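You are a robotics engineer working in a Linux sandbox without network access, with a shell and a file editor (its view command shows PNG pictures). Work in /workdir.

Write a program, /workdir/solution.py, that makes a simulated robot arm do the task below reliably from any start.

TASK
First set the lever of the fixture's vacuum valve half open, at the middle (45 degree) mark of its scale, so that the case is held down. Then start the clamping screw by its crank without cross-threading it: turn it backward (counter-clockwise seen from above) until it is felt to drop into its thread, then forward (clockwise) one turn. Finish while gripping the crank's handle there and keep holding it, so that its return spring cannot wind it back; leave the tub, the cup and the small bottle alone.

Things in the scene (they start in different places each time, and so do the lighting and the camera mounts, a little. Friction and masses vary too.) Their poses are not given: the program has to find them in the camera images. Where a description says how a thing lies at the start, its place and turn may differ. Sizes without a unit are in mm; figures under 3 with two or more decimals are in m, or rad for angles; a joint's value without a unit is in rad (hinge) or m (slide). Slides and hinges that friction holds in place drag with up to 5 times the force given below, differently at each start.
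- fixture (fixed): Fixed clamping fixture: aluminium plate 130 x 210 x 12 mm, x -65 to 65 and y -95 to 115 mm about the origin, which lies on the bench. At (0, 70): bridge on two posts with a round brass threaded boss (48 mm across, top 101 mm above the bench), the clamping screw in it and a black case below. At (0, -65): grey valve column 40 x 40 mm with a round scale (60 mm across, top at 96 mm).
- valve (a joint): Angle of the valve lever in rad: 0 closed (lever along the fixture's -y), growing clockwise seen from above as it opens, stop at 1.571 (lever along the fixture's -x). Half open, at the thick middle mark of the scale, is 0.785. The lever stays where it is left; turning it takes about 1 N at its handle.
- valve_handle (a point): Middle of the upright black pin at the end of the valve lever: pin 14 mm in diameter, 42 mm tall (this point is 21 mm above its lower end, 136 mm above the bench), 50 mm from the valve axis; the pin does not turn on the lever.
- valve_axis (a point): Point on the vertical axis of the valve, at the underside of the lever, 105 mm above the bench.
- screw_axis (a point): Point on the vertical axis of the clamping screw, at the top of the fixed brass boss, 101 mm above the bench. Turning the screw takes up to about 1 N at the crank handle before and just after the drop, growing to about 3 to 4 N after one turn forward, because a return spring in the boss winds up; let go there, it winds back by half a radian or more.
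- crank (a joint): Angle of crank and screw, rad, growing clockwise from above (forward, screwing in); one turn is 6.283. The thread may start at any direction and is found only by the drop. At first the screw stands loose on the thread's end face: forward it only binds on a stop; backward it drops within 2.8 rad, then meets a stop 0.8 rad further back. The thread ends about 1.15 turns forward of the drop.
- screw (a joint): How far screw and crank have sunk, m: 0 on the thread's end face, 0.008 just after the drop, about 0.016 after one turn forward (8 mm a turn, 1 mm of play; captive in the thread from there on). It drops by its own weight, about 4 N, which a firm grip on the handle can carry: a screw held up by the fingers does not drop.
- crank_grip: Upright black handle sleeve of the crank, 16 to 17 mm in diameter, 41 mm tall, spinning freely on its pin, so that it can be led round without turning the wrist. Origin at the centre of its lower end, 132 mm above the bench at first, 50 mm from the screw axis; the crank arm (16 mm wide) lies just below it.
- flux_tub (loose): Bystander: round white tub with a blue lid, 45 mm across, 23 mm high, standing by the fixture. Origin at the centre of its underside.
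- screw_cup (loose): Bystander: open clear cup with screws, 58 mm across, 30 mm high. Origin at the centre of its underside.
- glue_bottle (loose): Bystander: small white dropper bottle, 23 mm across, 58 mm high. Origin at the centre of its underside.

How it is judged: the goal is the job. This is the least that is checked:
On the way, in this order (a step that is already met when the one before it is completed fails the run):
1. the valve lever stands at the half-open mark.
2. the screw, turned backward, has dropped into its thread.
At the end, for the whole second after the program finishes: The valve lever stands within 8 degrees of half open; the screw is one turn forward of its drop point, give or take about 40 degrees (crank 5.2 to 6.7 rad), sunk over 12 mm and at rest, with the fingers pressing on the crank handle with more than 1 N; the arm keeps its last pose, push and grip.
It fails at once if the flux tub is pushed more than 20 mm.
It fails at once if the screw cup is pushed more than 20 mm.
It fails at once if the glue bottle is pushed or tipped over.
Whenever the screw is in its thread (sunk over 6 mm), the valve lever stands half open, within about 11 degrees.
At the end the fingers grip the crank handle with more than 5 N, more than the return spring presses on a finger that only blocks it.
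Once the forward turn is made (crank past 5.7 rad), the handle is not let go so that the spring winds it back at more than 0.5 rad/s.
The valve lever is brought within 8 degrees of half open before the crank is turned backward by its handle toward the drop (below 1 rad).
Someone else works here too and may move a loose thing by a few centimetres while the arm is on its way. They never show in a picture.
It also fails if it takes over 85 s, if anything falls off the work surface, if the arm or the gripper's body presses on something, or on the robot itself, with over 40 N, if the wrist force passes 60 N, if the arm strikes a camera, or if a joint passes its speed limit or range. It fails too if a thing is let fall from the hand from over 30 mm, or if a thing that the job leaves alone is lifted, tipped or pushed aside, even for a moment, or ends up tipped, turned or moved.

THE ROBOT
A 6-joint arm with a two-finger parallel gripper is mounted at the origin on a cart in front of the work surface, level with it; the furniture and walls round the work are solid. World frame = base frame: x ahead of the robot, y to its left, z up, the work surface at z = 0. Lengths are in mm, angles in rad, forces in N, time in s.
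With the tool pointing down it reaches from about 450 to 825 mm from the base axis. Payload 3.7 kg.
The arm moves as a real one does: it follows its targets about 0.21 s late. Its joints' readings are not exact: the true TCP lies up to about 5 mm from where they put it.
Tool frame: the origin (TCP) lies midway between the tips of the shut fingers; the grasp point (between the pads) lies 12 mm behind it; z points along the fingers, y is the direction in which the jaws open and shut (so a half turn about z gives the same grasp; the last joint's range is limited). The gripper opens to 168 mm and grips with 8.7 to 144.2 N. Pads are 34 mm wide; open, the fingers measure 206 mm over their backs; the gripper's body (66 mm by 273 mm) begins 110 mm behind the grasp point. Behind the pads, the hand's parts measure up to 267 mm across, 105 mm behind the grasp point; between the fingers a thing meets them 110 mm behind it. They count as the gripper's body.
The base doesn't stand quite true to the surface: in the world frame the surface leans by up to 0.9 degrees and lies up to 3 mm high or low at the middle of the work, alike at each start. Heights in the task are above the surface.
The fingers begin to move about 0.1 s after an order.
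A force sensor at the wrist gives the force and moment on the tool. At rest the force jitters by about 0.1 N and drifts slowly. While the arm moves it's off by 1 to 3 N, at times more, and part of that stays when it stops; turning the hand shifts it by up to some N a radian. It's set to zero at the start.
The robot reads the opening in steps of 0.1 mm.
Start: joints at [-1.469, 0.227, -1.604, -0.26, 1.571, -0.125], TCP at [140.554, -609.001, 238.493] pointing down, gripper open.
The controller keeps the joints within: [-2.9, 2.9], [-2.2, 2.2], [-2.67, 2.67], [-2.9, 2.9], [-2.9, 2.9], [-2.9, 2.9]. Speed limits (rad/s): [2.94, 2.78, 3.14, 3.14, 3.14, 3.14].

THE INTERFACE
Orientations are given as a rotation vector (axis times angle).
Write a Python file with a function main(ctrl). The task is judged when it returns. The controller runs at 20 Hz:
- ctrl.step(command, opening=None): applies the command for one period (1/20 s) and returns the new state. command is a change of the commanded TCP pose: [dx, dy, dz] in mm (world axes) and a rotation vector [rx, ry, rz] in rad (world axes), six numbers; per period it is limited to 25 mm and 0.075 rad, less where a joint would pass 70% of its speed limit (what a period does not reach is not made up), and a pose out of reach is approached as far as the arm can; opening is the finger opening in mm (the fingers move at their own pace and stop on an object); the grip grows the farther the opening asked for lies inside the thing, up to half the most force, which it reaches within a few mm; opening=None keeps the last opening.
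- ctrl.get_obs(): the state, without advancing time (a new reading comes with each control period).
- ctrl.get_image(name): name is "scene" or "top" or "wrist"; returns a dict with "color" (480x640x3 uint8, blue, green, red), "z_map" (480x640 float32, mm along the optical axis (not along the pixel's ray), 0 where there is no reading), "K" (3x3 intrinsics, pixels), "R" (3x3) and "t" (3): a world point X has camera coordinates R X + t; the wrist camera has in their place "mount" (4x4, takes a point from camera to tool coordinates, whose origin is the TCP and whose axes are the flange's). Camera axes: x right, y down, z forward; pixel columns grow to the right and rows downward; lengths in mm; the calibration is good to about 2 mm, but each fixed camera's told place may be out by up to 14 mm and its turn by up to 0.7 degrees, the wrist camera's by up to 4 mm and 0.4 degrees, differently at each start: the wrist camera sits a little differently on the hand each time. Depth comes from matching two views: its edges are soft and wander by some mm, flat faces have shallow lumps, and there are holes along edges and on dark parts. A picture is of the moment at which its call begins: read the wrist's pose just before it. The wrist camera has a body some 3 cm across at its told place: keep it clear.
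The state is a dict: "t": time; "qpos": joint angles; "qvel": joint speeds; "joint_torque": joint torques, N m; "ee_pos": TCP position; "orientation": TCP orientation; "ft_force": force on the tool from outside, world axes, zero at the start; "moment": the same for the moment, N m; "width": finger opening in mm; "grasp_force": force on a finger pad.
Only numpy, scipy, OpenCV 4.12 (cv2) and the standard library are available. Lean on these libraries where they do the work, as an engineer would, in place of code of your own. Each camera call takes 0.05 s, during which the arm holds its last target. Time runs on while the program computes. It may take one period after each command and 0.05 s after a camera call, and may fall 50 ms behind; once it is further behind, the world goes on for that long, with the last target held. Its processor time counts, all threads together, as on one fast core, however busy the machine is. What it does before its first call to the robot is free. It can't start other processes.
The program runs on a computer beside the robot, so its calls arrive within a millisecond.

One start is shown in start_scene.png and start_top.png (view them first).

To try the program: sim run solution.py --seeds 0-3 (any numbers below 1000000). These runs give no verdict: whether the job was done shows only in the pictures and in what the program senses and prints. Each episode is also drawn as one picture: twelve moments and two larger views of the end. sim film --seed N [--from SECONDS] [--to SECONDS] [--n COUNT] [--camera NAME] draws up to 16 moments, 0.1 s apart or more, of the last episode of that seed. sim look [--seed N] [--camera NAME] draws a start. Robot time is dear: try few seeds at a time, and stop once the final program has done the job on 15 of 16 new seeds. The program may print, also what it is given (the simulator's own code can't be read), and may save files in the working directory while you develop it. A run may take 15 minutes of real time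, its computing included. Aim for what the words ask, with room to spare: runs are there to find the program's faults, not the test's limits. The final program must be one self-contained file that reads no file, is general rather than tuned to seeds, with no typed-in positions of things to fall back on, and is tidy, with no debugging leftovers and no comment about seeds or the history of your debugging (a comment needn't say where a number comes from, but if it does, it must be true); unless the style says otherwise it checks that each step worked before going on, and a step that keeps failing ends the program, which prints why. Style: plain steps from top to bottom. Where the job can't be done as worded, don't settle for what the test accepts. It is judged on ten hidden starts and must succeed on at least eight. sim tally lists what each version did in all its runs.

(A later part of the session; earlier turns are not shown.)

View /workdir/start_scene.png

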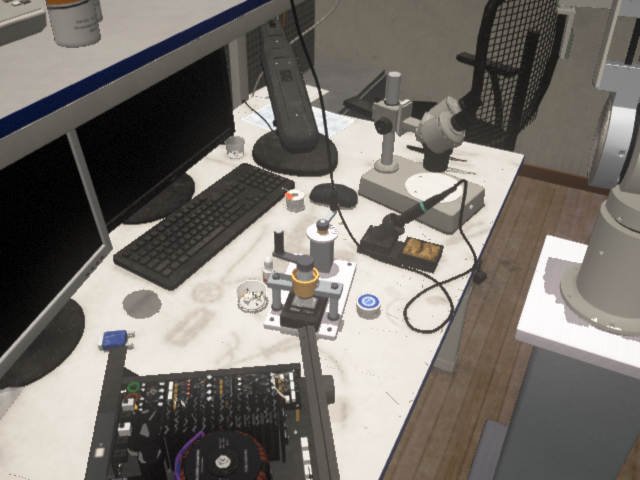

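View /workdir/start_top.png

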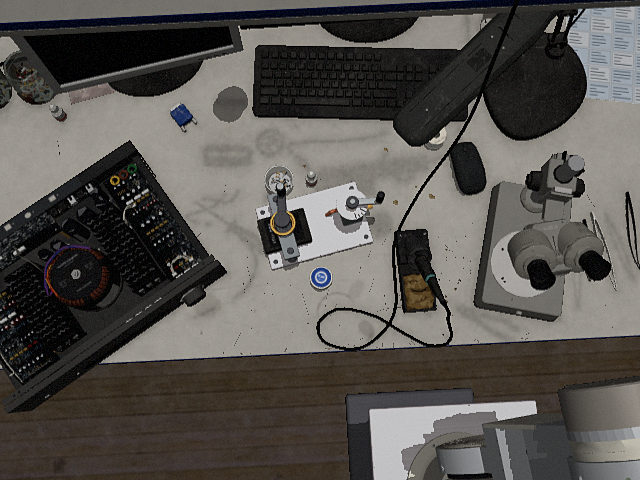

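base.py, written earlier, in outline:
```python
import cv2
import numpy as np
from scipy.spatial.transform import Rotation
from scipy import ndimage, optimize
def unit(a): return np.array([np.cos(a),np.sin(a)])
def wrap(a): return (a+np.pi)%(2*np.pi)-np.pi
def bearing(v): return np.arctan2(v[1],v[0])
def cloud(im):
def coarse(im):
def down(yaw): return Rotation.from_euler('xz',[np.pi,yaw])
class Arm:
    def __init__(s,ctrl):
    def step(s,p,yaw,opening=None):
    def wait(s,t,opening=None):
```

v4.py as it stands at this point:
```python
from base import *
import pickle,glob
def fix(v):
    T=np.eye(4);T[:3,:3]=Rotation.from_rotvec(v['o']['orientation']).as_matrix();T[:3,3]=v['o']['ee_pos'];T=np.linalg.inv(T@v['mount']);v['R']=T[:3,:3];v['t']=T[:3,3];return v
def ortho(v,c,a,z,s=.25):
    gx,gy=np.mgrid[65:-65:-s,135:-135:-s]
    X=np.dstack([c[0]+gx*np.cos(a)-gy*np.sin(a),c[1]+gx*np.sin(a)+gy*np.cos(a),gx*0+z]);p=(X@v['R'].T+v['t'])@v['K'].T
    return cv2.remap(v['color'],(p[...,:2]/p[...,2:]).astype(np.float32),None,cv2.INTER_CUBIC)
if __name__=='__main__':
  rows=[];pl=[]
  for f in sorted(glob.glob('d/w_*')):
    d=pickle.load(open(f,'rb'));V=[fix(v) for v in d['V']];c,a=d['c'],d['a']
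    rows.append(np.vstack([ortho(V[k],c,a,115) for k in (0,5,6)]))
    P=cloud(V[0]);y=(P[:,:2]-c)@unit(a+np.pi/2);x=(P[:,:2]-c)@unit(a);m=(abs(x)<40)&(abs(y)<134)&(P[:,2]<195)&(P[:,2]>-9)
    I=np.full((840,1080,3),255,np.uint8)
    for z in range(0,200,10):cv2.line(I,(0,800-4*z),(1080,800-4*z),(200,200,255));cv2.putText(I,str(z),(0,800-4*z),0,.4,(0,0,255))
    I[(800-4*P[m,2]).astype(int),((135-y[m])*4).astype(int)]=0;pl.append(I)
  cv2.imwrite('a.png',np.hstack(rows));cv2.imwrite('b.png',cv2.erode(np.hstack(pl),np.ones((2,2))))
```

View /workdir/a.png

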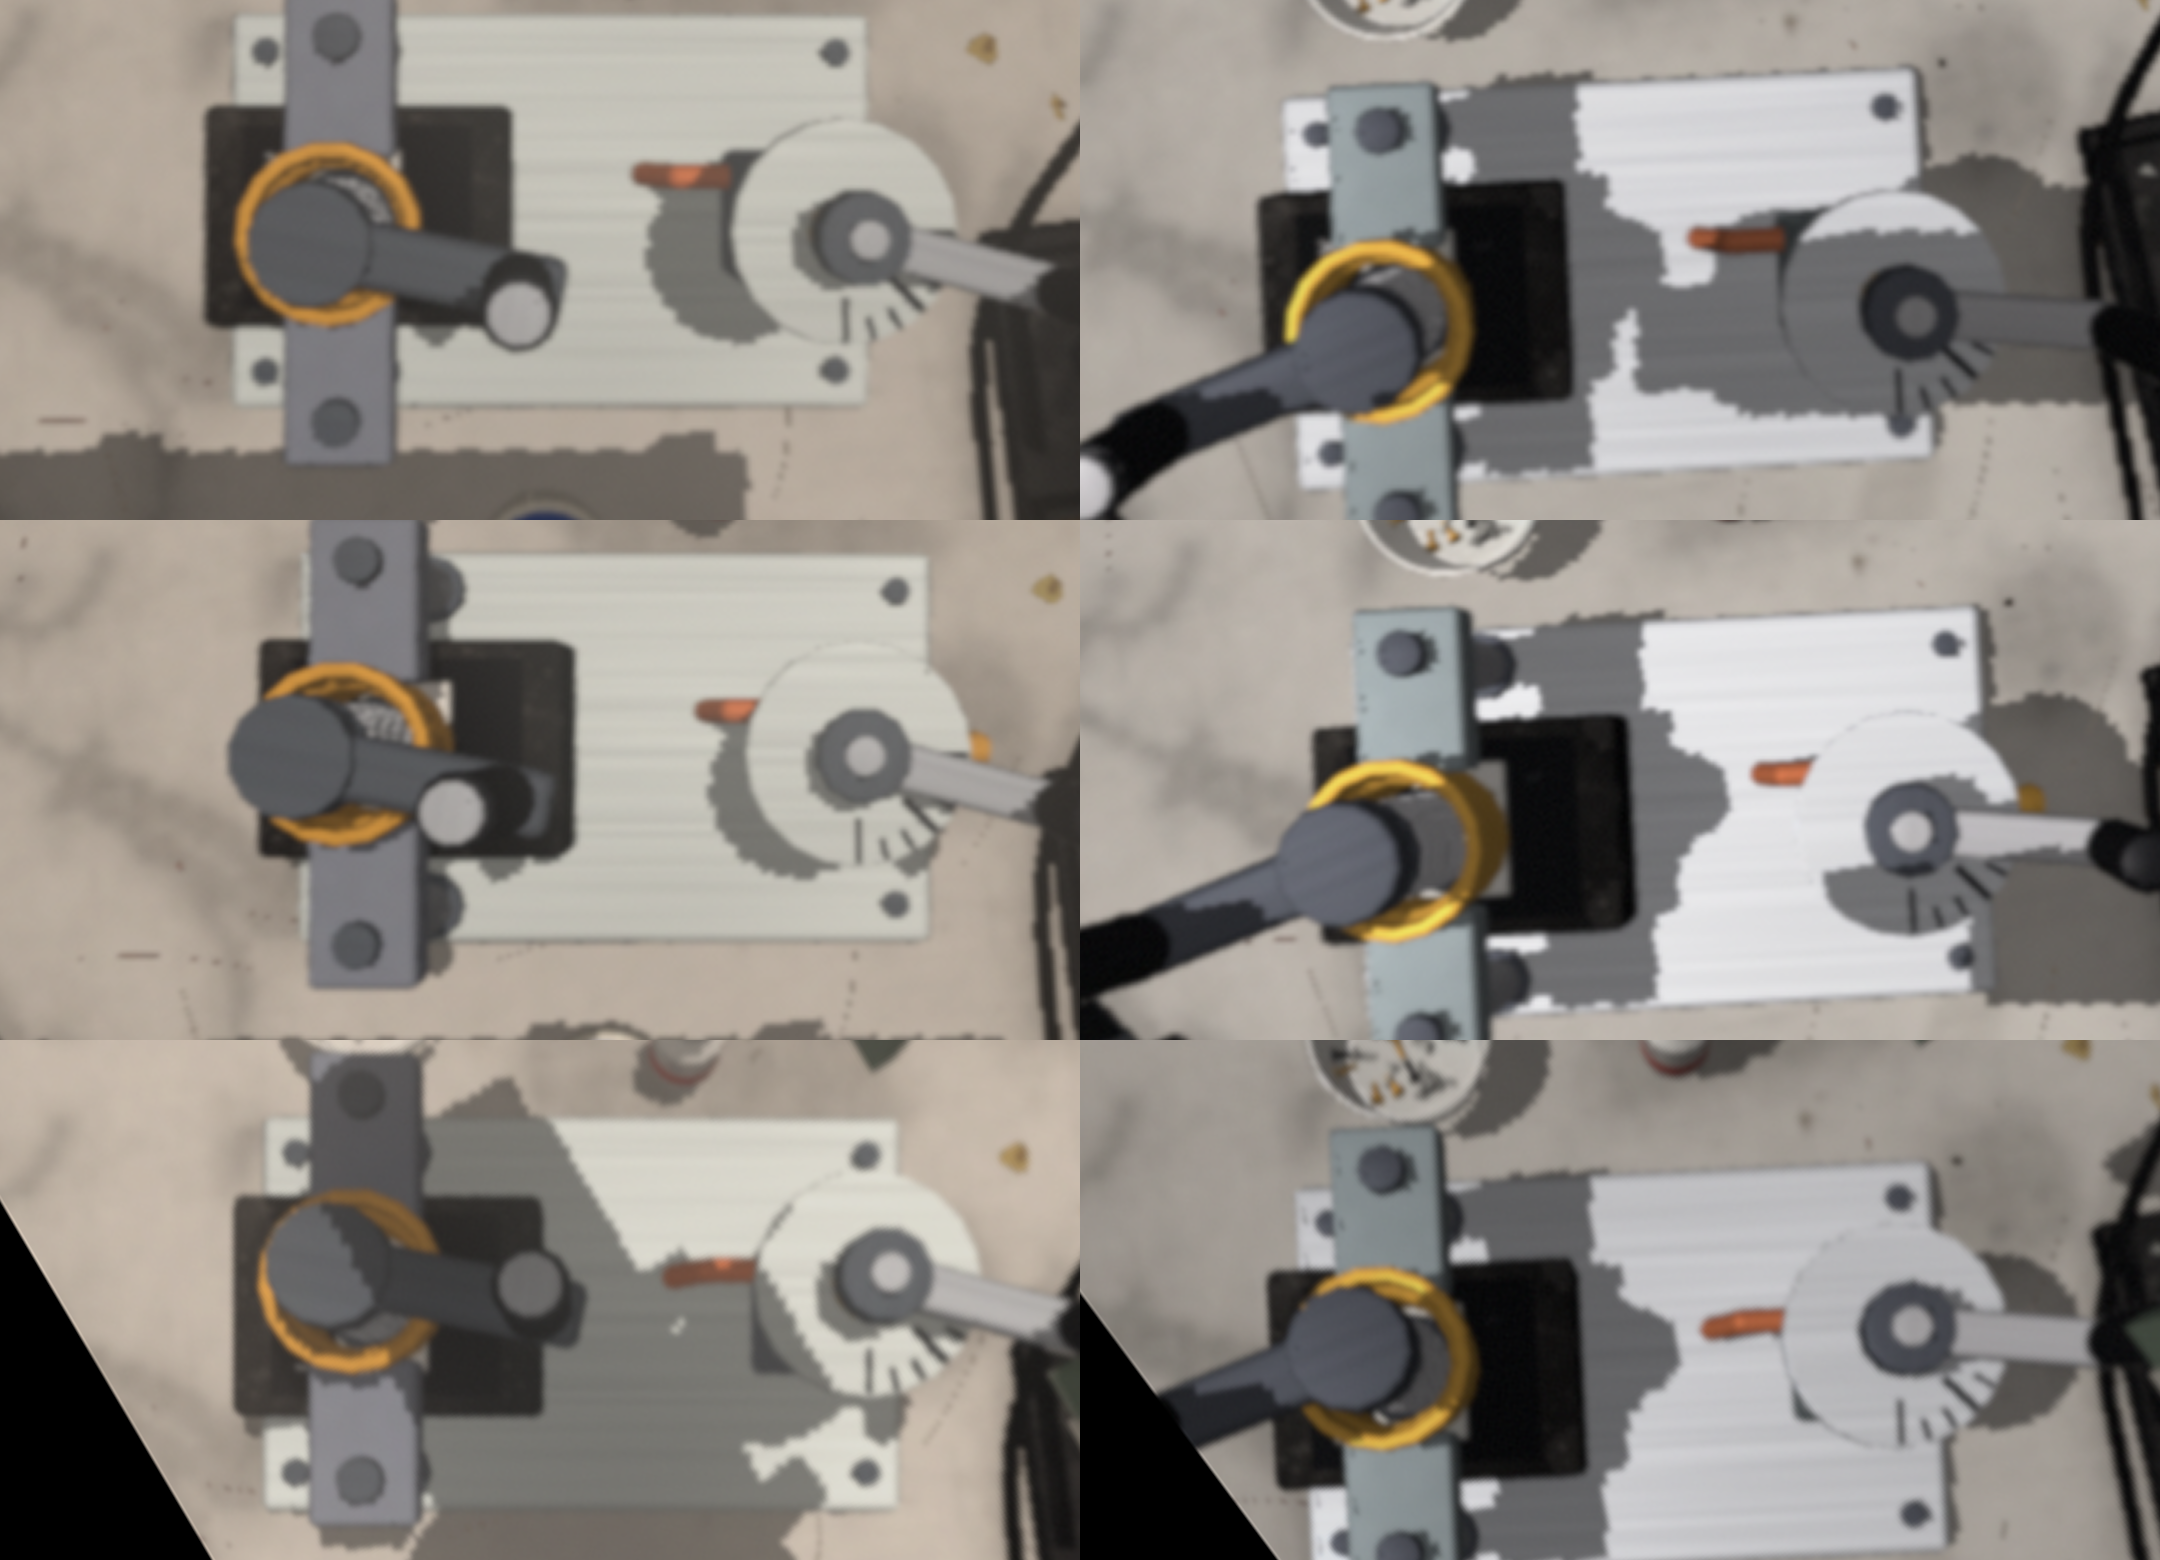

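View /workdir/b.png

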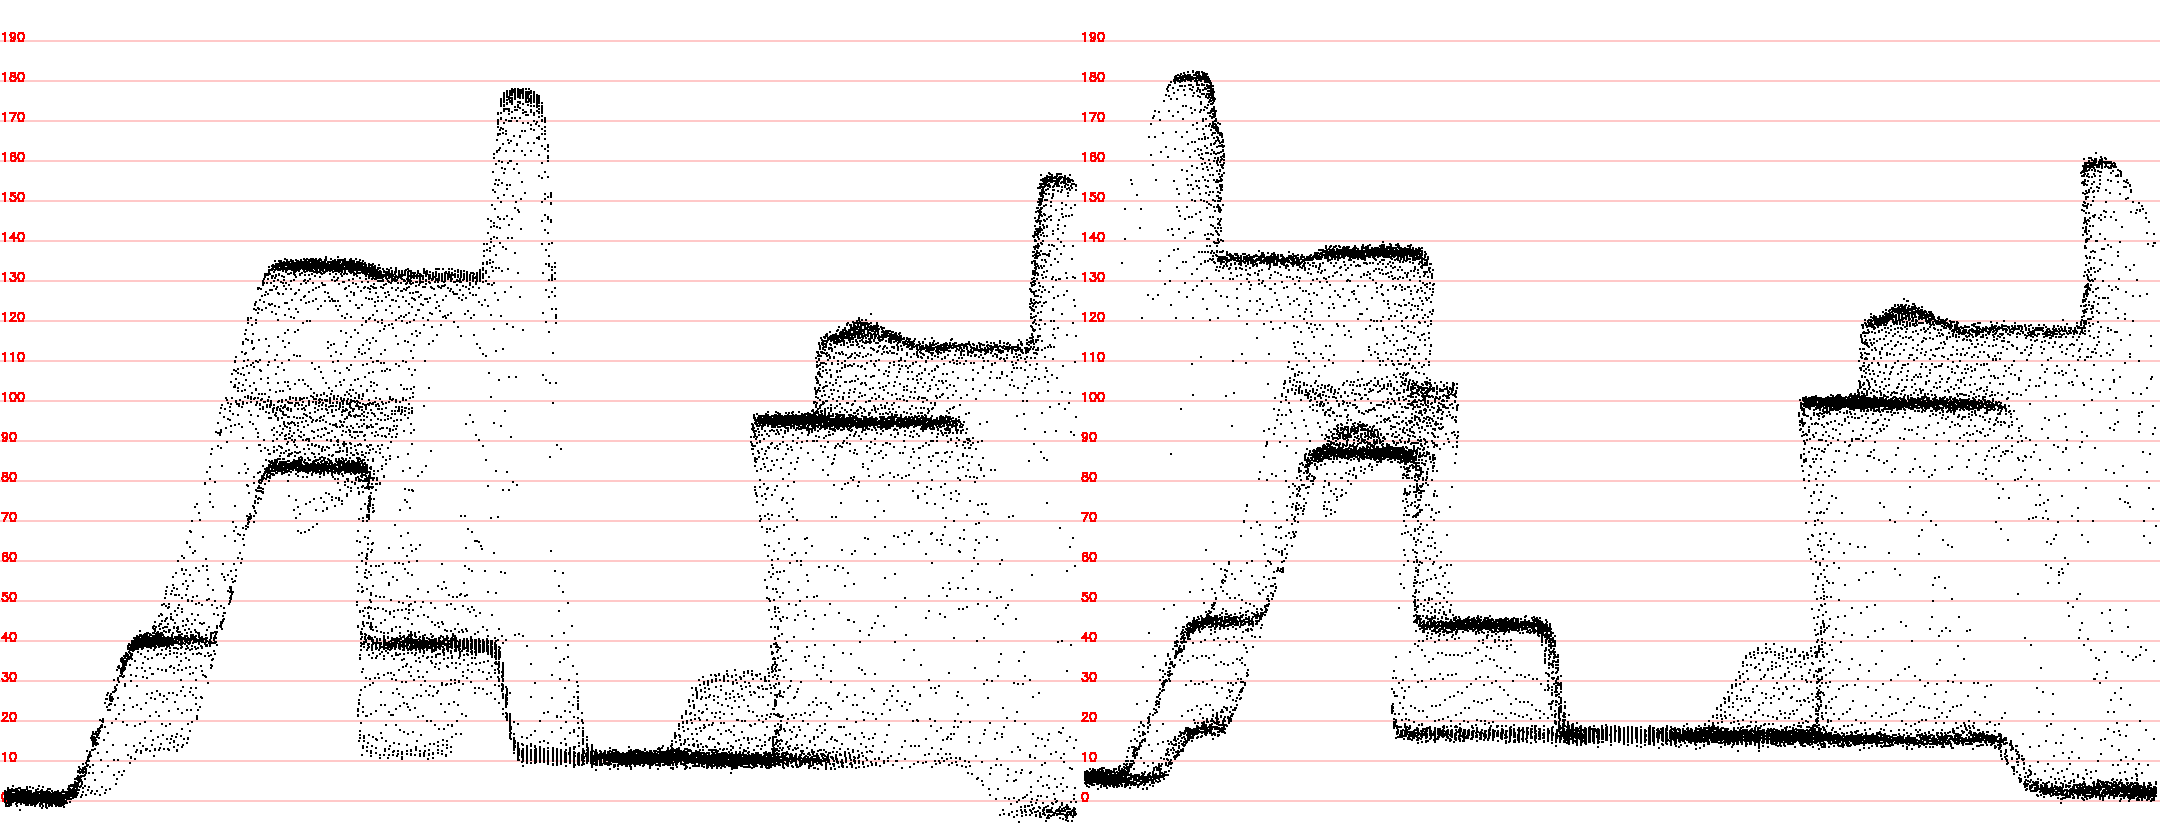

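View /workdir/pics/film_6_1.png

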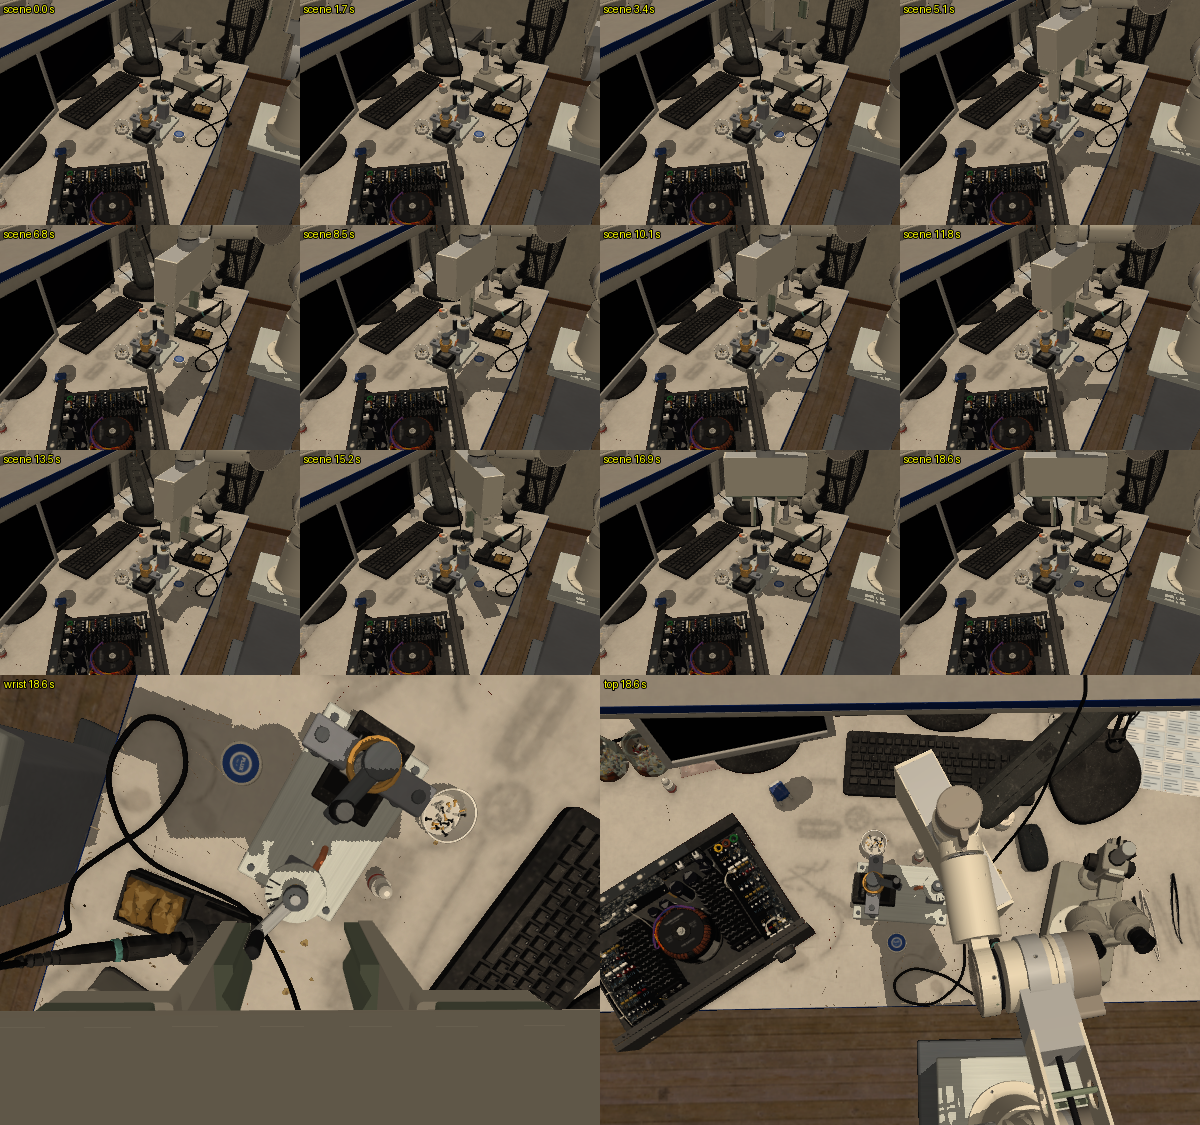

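```bash
cd /workdir; cat > v5.py <<'E'
from base import *
import pickle,glob
I=np.full((1000,1400,3),255,np.uint8)
for z in range(150,650,25):cv2.line(I,(0,(650-z)*2),(1400,(650-z)*2),(220,220,220));cv2.putText(I,str(z),(0,(650-z)*2),0,.4,(0,0,0))
for x in range(500,1100,50):cv2.line(I,((x-450)*2,0),((x-450)*2,1000),(220,220,220));cv2.putText(I,str(x),((x-450)*2,12),0,.4,(0,0,0))
for f,col in zip(sorted(glob.glob('d/cap*')),[(255,0,0),(0,160,0),(0,0,255),(0,0,0)]):
  for n in('scene','top'):
    P=cloud(pickle.load(open(f,'rb'))[n]);P=P[(P[:,0]>500)&(P[:,0]<1100)&(P[:,1]>200)&(P[:,1]<480)&(P[:,2]>160)&(P[:,2]<640)]
    I[((650-P[:,2])*2).astype(int),((P[:,0]-450)*2).astype(int)]=col
cv2.imwrite('a.png',I)
E
python3 v5.py; sim film --seed 1 --from 18 --to 18.5 --n 1 --camera scene
```

View /workdir/a.png

```text
picture: /workdir/pics/part_0_1.png
```

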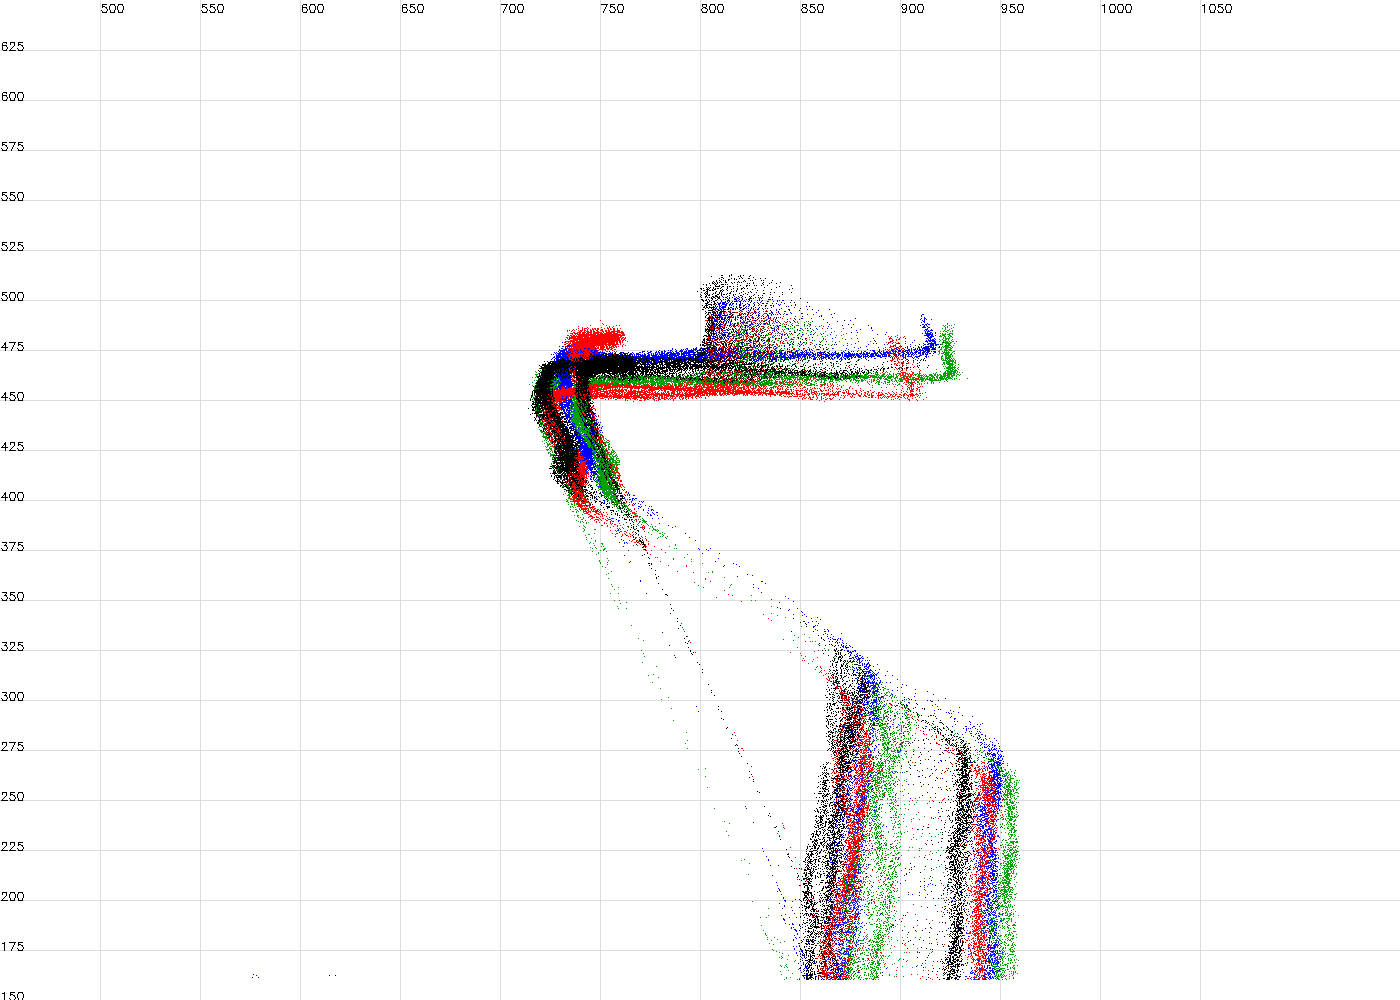

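```bash
cd /workdir; cat > solution.py <<'E'
"""Set the fixture's valve half open, then start the clamping screw and hold its crank.

Units: mm, rad, N, s. A bearing is an angle about world z, counter-clockwise from above.
"""
from collections import namedtuple

import cv2
import numpy as np
from scipy.spatial.transform import Rotation

DT = 0.05
UP = np.array([0.0, 0.0, 1.0])

# The fixture. Round edges are (radius, height), bars (half width, height).
SCREW_Y, VALVE_Y = 70.0, -65.0
HANDLE_RADIUS = 50.0
VALVE_CIRCLES = [(30.0, 96.0), (12.0, 117.0), (5.0, 120.0)]
SCREW_CIRCLES = [(24.0, 101.0), (14.5, 134.0)]
LEVER_BAR, CRANK_BAR = (6.0, 114.0), (8.0, 131.5)
PIN_WIDTH, SLEEVE_WIDTH = 14.0, 16.5
HALF_OPEN = np.pi / 4
VALVE_TOLERANCE = np.radians(3.5)
DROP_DEPTH, DROP_WITHIN, PITCH = 8.0, 2.8, 8.0

# Heights of the TCP (travel, look) and of the grasp point (the others).
TRAVEL_HEIGHT, LOOK_HEIGHT = 370.0, 240.0
HOVER_HEIGHT, PIN_HEIGHT, SLEEVE_HEIGHT = 210.0, 140.0, 159.0
TRAVEL_RADIUS = 480.0

# The hand, in the tool frame. Boxes (centre, half size): body, camera, wrist.
GRASP_POINT = np.array([0.0, 0.0, -12.0])
HAND_BOXES = [((0, 0, -190), (33, 137, 73)), ((60, 0, -219), (45, 20, 20)), ((0, 0, -360), (55, 55, 100))]
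APPROACH_OPENING = 38.0

PIN_GRIP, SLEEVE_GRIP = 15.0, 30.0
SEARCH_PUSH, THREAD_PUSH = 6.0, 3.0
YIELD_RATE = 0.15  # mm/s for each N of unwanted force
FORCE_LIMIT = 30.0

Fixture = namedtuple("Fixture", "origin yaw valve screw lever crank bench")


class StepFailed(Exception):
    """A step of the job did not work; the message says why."""


def require(condition, why):
    if not condition:
        raise StepFailed(why)


# ---------------------------------------------------------------- geometry

def unit(angle):
    return np.stack([np.cos(angle), np.sin(angle)], axis=-1)


def bearing(vector):
    return np.arctan2(vector[1], vector[0])


def wrap(angle):
    return (angle + np.pi) % (2 * np.pi) - np.pi


def attitude(yaw, lean):
    """Tool pointing down, its camera toward `yaw`, leaning back about the jaws' direction."""
    return Rotation.from_euler("xyz", [np.pi, -lean, yaw])


def above(bench, xy, height):
    """World points at a height above the bench plane."""
    z = xy @ bench[:2] + bench[2] + height
    return np.concatenate([xy, np.expand_dims(z, -1)], axis=-1)


def tcp_at_handle(bench, axis, angle, height, yaw, lean):
    """TCP position that puts the grasp point on the upright handle at bearing `angle` from `axis`."""
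    return above(bench, axis + HANDLE_RADIUS * unit(angle), height) - attitude(yaw, lean).apply(GRASP_POINT)


def ease(duration):
    """Shares of a motion done after each period, starting and stopping smoothly."""
    count = int(np.ceil(duration / DT))
    return (1 - np.cos(np.pi * np.arange(1, count + 1) / count)) / 2


# ------------------------------------------------------------------ vision

def point_cloud(image):
    rows, cols = np.nonzero(image["z_map"] > 0)
    rays = np.c_[cols, rows, np.ones(len(rows))] @ np.linalg.inv(image["K"]).T
    return (rays * image["z_map"][rows, cols, None] - image["t"]) @ image["R"]


def level(points):
    """Fit the bench plane z = a x + b y + c; return it and the points with their height above it."""
    sample = points[::10]
    terms = np.c_[sample[:, :2], np.ones(len(sample))]
    bench = np.zeros(3)
    for band in (35, 15, 8, 5, 4, 3):
        near = abs(terms @ bench - sample[:, 2]) < band
        require(near.sum() > 100, "the bench is not in view")
        bench = np.linalg.lstsq(terms[near], sample[near, 2], rcond=None)[0]
    return bench, np.c_[points[:, :2], points[:, 2] - points[:, :2] @ bench[:2] - bench[2]]


def match_outline(points, cell, yaws):
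    """Origin and yaw at which bridge, boss and scale best cover the raised points."""
    corner = points[:, :2].min(axis=0)
    cells = np.round((points[:, :2] - corner) / cell).astype(int)
    raised = (points[:, 2] > 60) & (points[:, 2] < 185)
    grid = np.zeros(cells.max(axis=0) + 1, np.float32)
    grid[tuple(cells.T)] = -1
    grid[tuple(cells[raised].T)] = 1
    half = int(160 / cell)
    grid = np.pad(grid, half)
    offsets = np.moveaxis(np.mgrid[-half:half + 1, -half:half + 1], 0, -1) * cell
    matches = []
    for yaw in yaws:
        x, y = offsets @ unit(yaw), offsets @ unit(yaw + np.pi / 2)
        high = ((np.hypot(x, y - VALVE_Y) < 30) | (np.hypot(x, y - SCREW_Y) < 24)
                | ((abs(x) < 64) & (abs(y - SCREW_Y) < 15)))
        low = (abs(x) < 85) & (abs(y) < 130) & ~high
        template = np.float32(high / high.sum() - low / low.sum()) / 2
        _, score, _, (col, row) = cv2.minMaxLoc(cv2.matchTemplate(grid, template, cv2.TM_CCORR))
        matches.append((score, yaw, row, col))
    score, yaw, row, col = max(matches)
    require(score > 0.65, f"the fixture was not recognised (match {score:.2f})")
    return corner + cell * np.array([row, col]), yaw


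def edge_contrast(image, bench, xy, normals, height):
    """Mean contrast across each of several outlines; `xy` is (outlines, points, 2)."""
    sides = []
    for shift in (-0.8, 0.8):
        pixels = (above(bench, xy + shift * normals, height) @ image["R"].T + image["t"]) @ image["K"].T
        pixels = np.float32(pixels[..., :2] / pixels[..., 2:])
        sides.append(cv2.remap(image["log_color"], pixels, None, cv2.INTER_LINEAR))
    return np.sqrt(np.linalg.norm(sides[0] - sides[1], axis=-1)).mean(axis=-1)


def find_axis(image, bench, guess, circles):
    """Common centre, near `guess`, of round edges at known heights."""
    normals = unit(np.linspace(0, 2 * np.pi, 60, endpoint=False))
    for spacing in (0.8, 0.15):
        centres = guess + spacing * np.mgrid[-6:7, -6:7].reshape(2, -1).T
        contrast = sum(edge_contrast(image, bench, centres[:, None] + radius * normals, normals, height)
                       for radius, height in circles)
        guess = centres[contrast.argmax()]
    return guess


def find_bar(image, bench, points, axis, bar):
    """Bearing of the lever or crank arm on `axis`: roughly from depth, then from its two edges."""
    half_width, height = bar
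    spokes = points[points[:, 2] > height - 8, :2] - axis
    spokes = spokes[abs(np.linalg.norm(spokes, axis=1) - 38) < 18]
    angles = np.radians(np.arange(0, 360, 2))
    votes = ((spokes @ unit(angles).T > 0) & (abs(spokes @ unit(angles + np.pi / 2).T) < half_width)).sum(axis=0)
    require(votes.max() > 60, "the lever or the crank arm is not in view")
    angles = angles[votes.argmax()] + np.radians(np.arange(-7, 7.1, 0.2))
    middle = axis + np.linspace(17, 42, 30)[:, None] * unit(angles)[:, None]
    normals = unit(angles + np.pi / 2)[:, None]
    contrast = sum(edge_contrast(image, bench, middle + side * normals, normals, height)
                   for side in (-half_width, half_width))
    return angles[contrast.argmax()]


def measure_fixture(image, origin, yaw):
    """Axes and handle bearings from a wrist picture, given the fixture's rough pose."""
    image["log_color"] = np.log(np.float32(image["color"]) + 15)
    points = point_cloud(image)
    bench, points = level(points[np.linalg.norm(points[:, :2] - origin, axis=1) < 200])
    origin, yaw = match_outline(points, 2.0, yaw + np.radians(np.arange(-12, 13, 2)))
    along = unit(yaw + np.pi / 2)
    valve = find_axis(image, bench, origin + VALVE_Y * along, VALVE_CIRCLES)
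    screw = find_axis(image, bench, origin + SCREW_Y * along, SCREW_CIRCLES)
    spacing = np.linalg.norm(screw - valve)
    require(abs(spacing - (SCREW_Y - VALVE_Y)) < 4, f"valve and screw appear {spacing:.0f} mm apart")
    return Fixture(origin, bearing(screw - valve) - np.pi / 2, valve, screw,
                   find_bar(image, bench, points, valve, LEVER_BAR),
                   find_bar(image, bench, points, screw, CRANK_BAR), bench)


def valve_angle(fixture):
    return wrap(fixture.yaw - np.pi / 2 - fixture.lever)


def clearance(obstacles, tcp, yaw, lean):
    """Distance from the hand's bulky parts to the nearest obstacle point."""
    local = (obstacles - tcp) @ attitude(yaw, lean).as_matrix()
    return min(np.linalg.norm(np.maximum(abs(local - centre) - half, 0), axis=1).min(initial=np.inf)
               for centre, half in HAND_BOXES)


# --------------------------------------------------------------------- arm

class Arm:
    """Keeps the commanded pose (position, yaw, lean) and watches the wrist force."""

    def __init__(self, ctrl):
        self.ctrl = ctrl
        self.state = ctrl.get_obs()
        self.position = np.array(self.state["ee_pos"])
        self.rotation = Rotation.from_rotvec(self.state["orientation"])
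        self.yaw, self.lean = bearing(self.rotation.apply([1, 0, 0])), 0.0
        self.opening = None
        self.force_zero = np.zeros(3)
        self.camera_error = np.zeros(3)

    @property
    def force(self):
        return self.state["ft_force"] - self.force_zero

    def step(self, position, yaw, lean):
        rotation = attitude(yaw, lean)
        command = np.r_[position - self.position, (rotation * self.rotation.inv()).as_rotvec()]
        self.state = self.ctrl.step(command, self.opening)
        self.position, self.rotation, self.yaw, self.lean = position, rotation, yaw, lean
        require(np.linalg.norm(self.force) < FORCE_LIMIT, f"the hand met a force of {self.force.round(1)} N")

    def wait(self, duration):
        """Hold still; return the mean force meanwhile."""
        forces = []
        for _ in range(round(duration / DT)):
            self.step(self.position, self.yaw, self.lean)
            forces.append(self.force)
        return np.mean(forces, axis=0)

    def move(self, position, yaw, lean=0.0, speed=200.0):
        start, goal = np.r_[self.position, self.yaw, self.lean], np.r_[position, yaw, lean]
        change = goal - start
        for share in ease(max(np.linalg.norm(change[:3]) / speed, abs(change[3]) / 0.8, abs(change[4]) / 0.3, 0.5)):
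            pose = start + share * change
            self.step(pose[:3], pose[3], pose[4])

    def swing(self, angle, yaw):
        """Go round the base to the bearing `angle`, keeping radius and height."""
        radius, height = np.linalg.norm(self.position[:2]), self.position[2]
        start = np.array([bearing(self.position), self.yaw])
        change = np.array([angle, yaw]) - start
        for share in ease(max(abs(change).max() / 0.7, 0.5)):
            angle, yaw = start + share * change
            self.step(np.r_[radius * unit(angle), height], yaw, self.lean)

    def settle(self):
        """Come to rest in free air, check the arrival and zero the force."""
        self.wait(0.5)
        self.force_zero = self.force_zero + self.wait(0.2)
        require(np.linalg.norm(self.state["ee_pos"] - self.position) < 6, "the arm did not reach its target")
        self.position = np.array(self.state["ee_pos"])

    def wrist_image(self):
        """A wrist picture with R and t as the fixed cameras give them."""
        state = self.ctrl.get_obs()
        image = dict(self.ctrl.get_image("wrist"))
        tool = Rotation.from_rotvec(state["orientation"]).as_matrix()
        image["R"] = (tool @ image["mount"][:3, :3]).T
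        image["t"] = -image["R"] @ (state["ee_pos"] + tool @ (image["mount"][:3, 3] - self.camera_error))
        return image


class Handle:
    """An upright handle that the arm leads round a vertical axis, yielding to binding forces."""

    def __init__(self, arm, bench, axis, angle, spins):
        self.arm, self.bench, self.axis, self.angle, self.spins = arm, bench, axis, angle, spins

    def grip(self, height, width, force, yaw, lean):
        arm = self.arm
        arm.opening = APPROACH_OPENING
        arm.move(tcp_at_handle(self.bench, self.axis, self.angle, HOVER_HEIGHT, yaw, lean), yaw, lean)
        arm.settle()
        arm.move(tcp_at_handle(self.bench, self.axis, self.angle, height, yaw, lean), yaw, lean, speed=55.0)
        arm.opening = width + 6
        arm.settle()
        while arm.state["grasp_force"] < force or arm.state["width"] > width + 1.5:
            require(arm.opening > width - 7, f"the fingers missed the handle (opening {arm.state['width']:.1f} mm)")
            arm.opening -= 0.2
            self.lead()

    def lead(self, turn=0.0, sink=0.0, push=0.0):
        """One period: turn and sink by the given steps, pressing down with `push` and not radially."""
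        arm = self.arm
        outward = np.r_[unit(self.angle), 0.0]
        unwanted = (arm.force @ outward) * outward + (arm.force[2] - push) * UP
        advance = np.r_[HANDLE_RADIUS * (unit(self.angle + turn) - unit(self.angle)), -sink]
        self.angle += turn
        arm.step(arm.position + advance + YIELD_RATE * DT * unwanted,
                 arm.yaw if self.spins else arm.yaw + turn, arm.lean)

    def turn(self, angle, duration, sink=0.0, push=0.0):
        for share in np.diff(ease(duration), prepend=0.0):
            self.lead(share * angle, share * sink, push)

    def reached_angle(self):
        """The handle's present bearing, which trails the commanded one."""
        lag = (self.arm.state["ee_pos"] - self.arm.position)[:2]
        return self.angle + wrap(bearing(HANDLE_RADIUS * unit(self.angle) + lag) - self.angle)

    def release(self):
        arm = self.arm
        arm.opening = APPROACH_OPENING
        arm.wait(0.6)
        require(arm.state["width"] > APPROACH_OPENING - 5, "the fingers did not open")
        arm.move(tcp_at_handle(self.bench, self.axis, self.angle, HOVER_HEIGHT, arm.yaw, arm.lean),
                 arm.yaw, arm.lean, speed=90.0)


# ------------------------------------------------------------------- steps

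def survey_bench(ctrl):
    """The fixture's rough pose and the points of all tall things, from the top camera."""
    points = point_cloud(ctrl.get_image("top"))
    in_reach = (points[:, 0] > 250) & (np.linalg.norm(points[:, :2], axis=1) < 1000) & (points[:, 2] > -50)
    _, points = level(points[in_reach])
    origin, yaw = match_outline(points, 4.0, np.radians(np.arange(-180, 180, 6)))
    return origin, yaw, 10 * np.unique(np.round(points[points[:, 2] > 200] / 10), axis=0)


def look(arm, origin, yaw, hand_yaw):
    """Measure the fixture from above; after a bad picture, try again from a little higher."""
    for rise in (0, 10, 20):
        arm.move(np.r_[origin - 45 * unit(hand_yaw), LOOK_HEIGHT + rise], hand_yaw)
        arm.settle()
        try:
            return measure_fixture(arm.wrist_image(), origin, yaw)
        except StepFailed as failure:
            why = str(failure)
    raise StepFailed(why)


def locate_fixture(arm, origin, yaw):
    """Look twice, a quarter turn apart: the shift between the views is the camera's mounting error."""
    hand_yaws = (np.pi / 4, -np.pi / 4)
    arm.move(np.r_[TRAVEL_RADIUS * unit(bearing(arm.position)), TRAVEL_HEIGHT], arm.yaw)
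    arm.swing(bearing(origin), hand_yaws[0])
    first, second = (look(arm, origin, yaw, hand_yaw) for hand_yaw in hand_yaws)
    axes = [attitude(hand_yaw, 0.0).as_matrix()[:2, :2] for hand_yaw in hand_yaws]
    shift = (first.valve + first.screw - second.valve - second.screw) / 2
    error = np.linalg.solve(axes[0] - axes[1], shift)
    require(np.linalg.norm(error) < 12, "the two views of the fixture disagree")
    arm.camera_error = np.r_[error, 0.0]
    offset = axes[1] @ error
    return second._replace(origin=second.origin - offset, valve=second.valve - offset, screw=second.screw - offset)


def set_valve(arm, fixture, obstacles):
    """Lead the lever to the middle mark and check it by camera; return the fixture as last seen."""
    for _ in range(3):
        turn = valve_angle(fixture) - HALF_OPEN

        def room(yaw):
            return min(clearance(obstacles, tcp_at_handle(fixture.bench, fixture.valve, fixture.lever + part,
                                                          height, yaw + part, 0.0), yaw + part, 0.0)
                       for part in (0.0, turn / 2, turn) for height in (PIN_HEIGHT, HOVER_HEIGHT))

        yaw = max(np.radians(np.arange(-60, 31, 10)), key=room)
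        require(room(yaw) > 10, "there is no room for the hand at the valve")
        lever = Handle(arm, fixture.bench, fixture.valve, fixture.lever, spins=False)
        lever.grip(PIN_HEIGHT, PIN_WIDTH, PIN_GRIP, yaw, 0.0)
        lever.turn(turn, 1.0 + 2.5 * abs(turn))
        lever.turn(0.0, 0.5)
        lever.release()
        fixture = look(arm, fixture.origin, fixture.yaw, 0.0)
        print(f"valve at {np.degrees(valve_angle(fixture)):.1f} degrees")
        if abs(valve_angle(fixture) - HALF_OPEN) < VALVE_TOLERANCE:
            return fixture
    raise StepFailed("the valve lever does not stay at the middle mark")


def grip_crank(arm, fixture, obstacles):
    """Grip the sleeve, leaning the hand back no more than it needs for room all round the circle."""
    def room(lean):
        places = [(angle, SLEEVE_HEIGHT) for angle in np.radians(np.arange(0, 360, 45))]
        return min(clearance(obstacles, tcp_at_handle(fixture.bench, fixture.screw, *place, 0.0, lean), 0.0, lean)
                   for place in places + [(fixture.crank, HOVER_HEIGHT)])

    lean = max((0.0, 0.1, 0.2, 0.3), key=lambda lean: min(room(lean), 40))
    require(room(lean) > 10, "there is no room for the hand at the crank")
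    crank = Handle(arm, fixture.bench, fixture.screw, fixture.crank, spins=True)
    crank.grip(SLEEVE_HEIGHT, SLEEVE_WIDTH, SLEEVE_GRIP, 0.0, lean)
    return crank


def press_down(arm, crank):
    """Lower the crank until the screw bears the hand's push; return the TCP's height there."""
    lowest = arm.position[2] - DROP_DEPTH - 4
    while arm.force[2] < SEARCH_PUSH / 4:
        require(arm.position[2] > lowest, "the screw finds no seat, or the handle slips")
        crank.lead(sink=2.0 * DT, push=SEARCH_PUSH)
    crank.turn(0.0, 0.8, push=SEARCH_PUSH)
    return arm.state["ee_pos"][2]


def turn_back_to_drop(arm, crank, face_height):
    """Turn backward, pressing lightly, until the screw gives way; return the bearing of the drop."""
    last_angle = crank.angle + DROP_WITHIN + 0.4
    while crank.angle < last_angle:
        crank.lead(turn=0.3 * DT, push=SEARCH_PUSH)
        if arm.force[2] < 0 or face_height - arm.state["ee_pos"][2] > DROP_DEPTH / 2:
            angle = crank.reached_angle()
            crank.turn(0.05, 0.3, push=SEARCH_PUSH)
            if face_height - press_down(arm, crank) > 0.7 * DROP_DEPTH:
                return angle
    raise StepFailed("the screw did not drop into its thread")


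def turn_forward(arm, crank, drop_angle, face_height):
    """Follow the thread down to one turn past the drop and stay there, still gripping."""
    turn = drop_angle - 2 * np.pi - crank.angle
    crank.turn(turn, 14.0, sink=PITCH * abs(turn) / (2 * np.pi), push=THREAD_PUSH)
    crank.turn(0.0, 0.7, push=THREAD_PUSH)
    arm.wait(0.7)
    turned, sunk = drop_angle - crank.reached_angle(), face_height - arm.state["ee_pos"][2]
    require(arm.state["grasp_force"] > 10 and abs(arm.state["width"] - SLEEVE_WIDTH) < 3, "the handle was lost")
    require(abs(turned - 2 * np.pi) < 0.2 and sunk > 12, f"the screw turned {turned:.2f} rad and sank {sunk:.1f} mm")
    print(f"holding the crank {turned:.2f} rad past the drop, sunk {sunk:.1f} mm, "
          f"with a grip of {arm.state['grasp_force']:.0f} N")


def main(ctrl):
    arm = Arm(ctrl)
    try:
        origin, yaw, obstacles = survey_bench(ctrl)
        fixture = locate_fixture(arm, origin, yaw)
        obstacles[:, :2] += fixture.origin - origin  # takes out the top camera's error
        fixture = set_valve(arm, fixture, obstacles)
        crank = grip_crank(arm, fixture, obstacles)
        face_height = press_down(arm, crank)
        drop_angle = turn_back_to_drop(arm, crank, face_height)
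        print(f"screw dropped {face_height - arm.state['ee_pos'][2]:.1f} mm "
              f"after {drop_angle - fixture.crank:.2f} rad backward")
        turn_forward(arm, crank, drop_angle, face_height)
    except StepFailed as failure:
        print(f"stopped: {failure}")
E
cat > t.py <<'E'
from solution import *
import pickle,glob,time
from v4 import fix
for f in sorted(glob.glob('d/w_*')):
    d=pickle.load(open(f,'rb'))
    class C:
        def get_image(s,n):return d['top']
    o,y,ob=survey_bench(C());print(o,y,ob.shape)
    for v in d['V']:
        t=time.time()
        try:F=measure_fixture(fix(v),o,y)
        except StepFailed as e:print(e);continue
        print(F.valve.round(1),F.screw.round(1),np.linalg.norm(F.valve-F.screw).round(1),np.degrees([F.yaw,valve_angle(F),F.crank]).round(1),above(F.bench,F.origin,0).round(1),F.bench[:2].round(3),round(time.time()-t,2))
E
python3 t.py
cat > dbg_tail.py <<'E'

import pickle
_main=main; LOG=[]; EV=[]; IM=[]; CUR={}
_step=Arm.step
def step(s,*a):
    try:_step(s,*a)
    finally:
        h=CUR.get('h');o=s.state
        LOG.append(np.r_[o['t'],s.position,o['ee_pos'],s.force,o['width'],o['grasp_force'],s.opening or 168,h.angle if h else 0,h.reached_angle() if h else 0,o['qpos']])
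Arm.step=step
_grip=Handle.grip
def grip(s,*a):
    CUR['h']=s;_grip(s,*a);A=s.arm
    print(' grip t=%.1f yaw %.2f lean %.1f room %.0f'%(A.state['t'],a[-2],a[-1],clearance(CUR['ob'],A.position,A.yaw,A.lean)),A.force.round(1),A.state['width'],round(A.state['grasp_force'],1))
    IM.append(A.wrist_image())
Handle.grip=grip
_mf=measure_fixture
def measure_fixture(im,o,y):
    IM.append(dict(im,o=o,y=y))
    try:F=_mf(im,o,y)
    except StepFailed as e: print(' LOOKFAIL',e);raise
    print(' see',F.valve.round(1),F.screw.round(1),np.linalg.norm(F.valve-F.screw).round(1),np.degrees([F.yaw,valve_angle(F),F.crank]).round(1));return F
_sb=survey_bench
def survey_bench(c):
    r=_sb(c);CUR['ob']=r[2];CUR['id']='%d_%d'%tuple(r[0]);return r
def main(ctrl):
    _main(ctrl);IM.append(ctrl.get_image('wrist'))
    L=np.array(LOG);print(' id',CUR['id'],'maxF',abs(L[:,7:10]).max(0).round(1),'q3',L[:,17].min().round(2))
    pickle.dump((L,IM),open('/workdir/d/run_%s.pkl'%CUR['id'],'wb'))
E
python3 -c "import matplotlib;print(matplotlib.__version__)"
```

```text
[510.03424823 237.02521255] -0.10471975511965978 (2327, 3)
[504.7 154.6] [519.2 290.6] 136.8 [ -6.1 145.9 224.4] [512.2 221.1  -1.4] [-0.005  0.018] 0.32
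[505.2 153.8] [519.7 289.9] 136.9 [ -6.   13.6 252.6] [512.3 221.1  -1.6] [-0.005  0.017] 0.18
[504.6 154.5] [519.  290.7] 136.9 [ -6.  146.2 224.4] [512.7 221.1  -1.4] [-0.005  0.017] 0.31
[504.7 154.6] [519.1 290.5] 136.7 [ -6.1 145.7 224.2] [512.1 221.2  -1.4] [-0.005  0.017] 0.32
[504.2 153.3] [518.7 289.5] 136.9 [ -6.1  14.7 210.2] [511.5 219.1  -1.6] [-0.005  0.018] 0.3
[505.6 155.1] [520.  290.3] 136.0 [ -6.1  64.7 253.6] [512.1 221.1  -1.1] [-0.005  0.017] 0.25
[505.6 149.1] [520.  285.4] 137.1 [ -6.   89.  252.4] [514.1 215.3  -1.2] [-0.004  0.013] 0.28
[486.12496821 243.76937754] -0.10471975511965978 (2472, 3)
[461.3 174.9] [482.7 306.6] 133.4 [ -9.2 176.2 251.8] [470.4 239.9   4.3] [-0.004  0.012] 0.28
[460.2 174.1] [481.9 306.4] 134.0 [ -9.3   7.1 100.8] [472.3 237.8   4.2] [-0.004  0.013] 0.19
[461.3 174.9] [482.8 306.4] 133.2 [ -9.3 176.1 251.8] [470.3 239.9   4.3] [-0.005  0.013] 0.26
[461.3 174.9] [482.6 306.4] 133.2 [ -9.2 176.2 252. ] [470.3 239.8   4.3] [-0.005  0.012] 0.26
[460.2 175.4] [481.9 307.1] 133.5 [ -9.4   6.8 100. ] [469.  237.8   4.3] [-0.005  0.013] 0.26
[461.7 173.6] [483.  305.5] 133.6 [ -9.2  46.6 100.4] [472.2 237.8   4.1] [-0.004  0.012] 0.29
[466.1 174. ] [487.8 305.7] 133.4 [  -9.3 -128.1  101.2] [476.3 238.1   4.6] [-0.001  0.017] 0.23
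Traceback (most recent call last):
  File "<string>", line 1, in <module>
    import matplotlib;print(matplotlib.__version__)
    ^^^^^^^^^^^^^^^^^
ModuleNotFoundError: No module named 'matplotlib'
```

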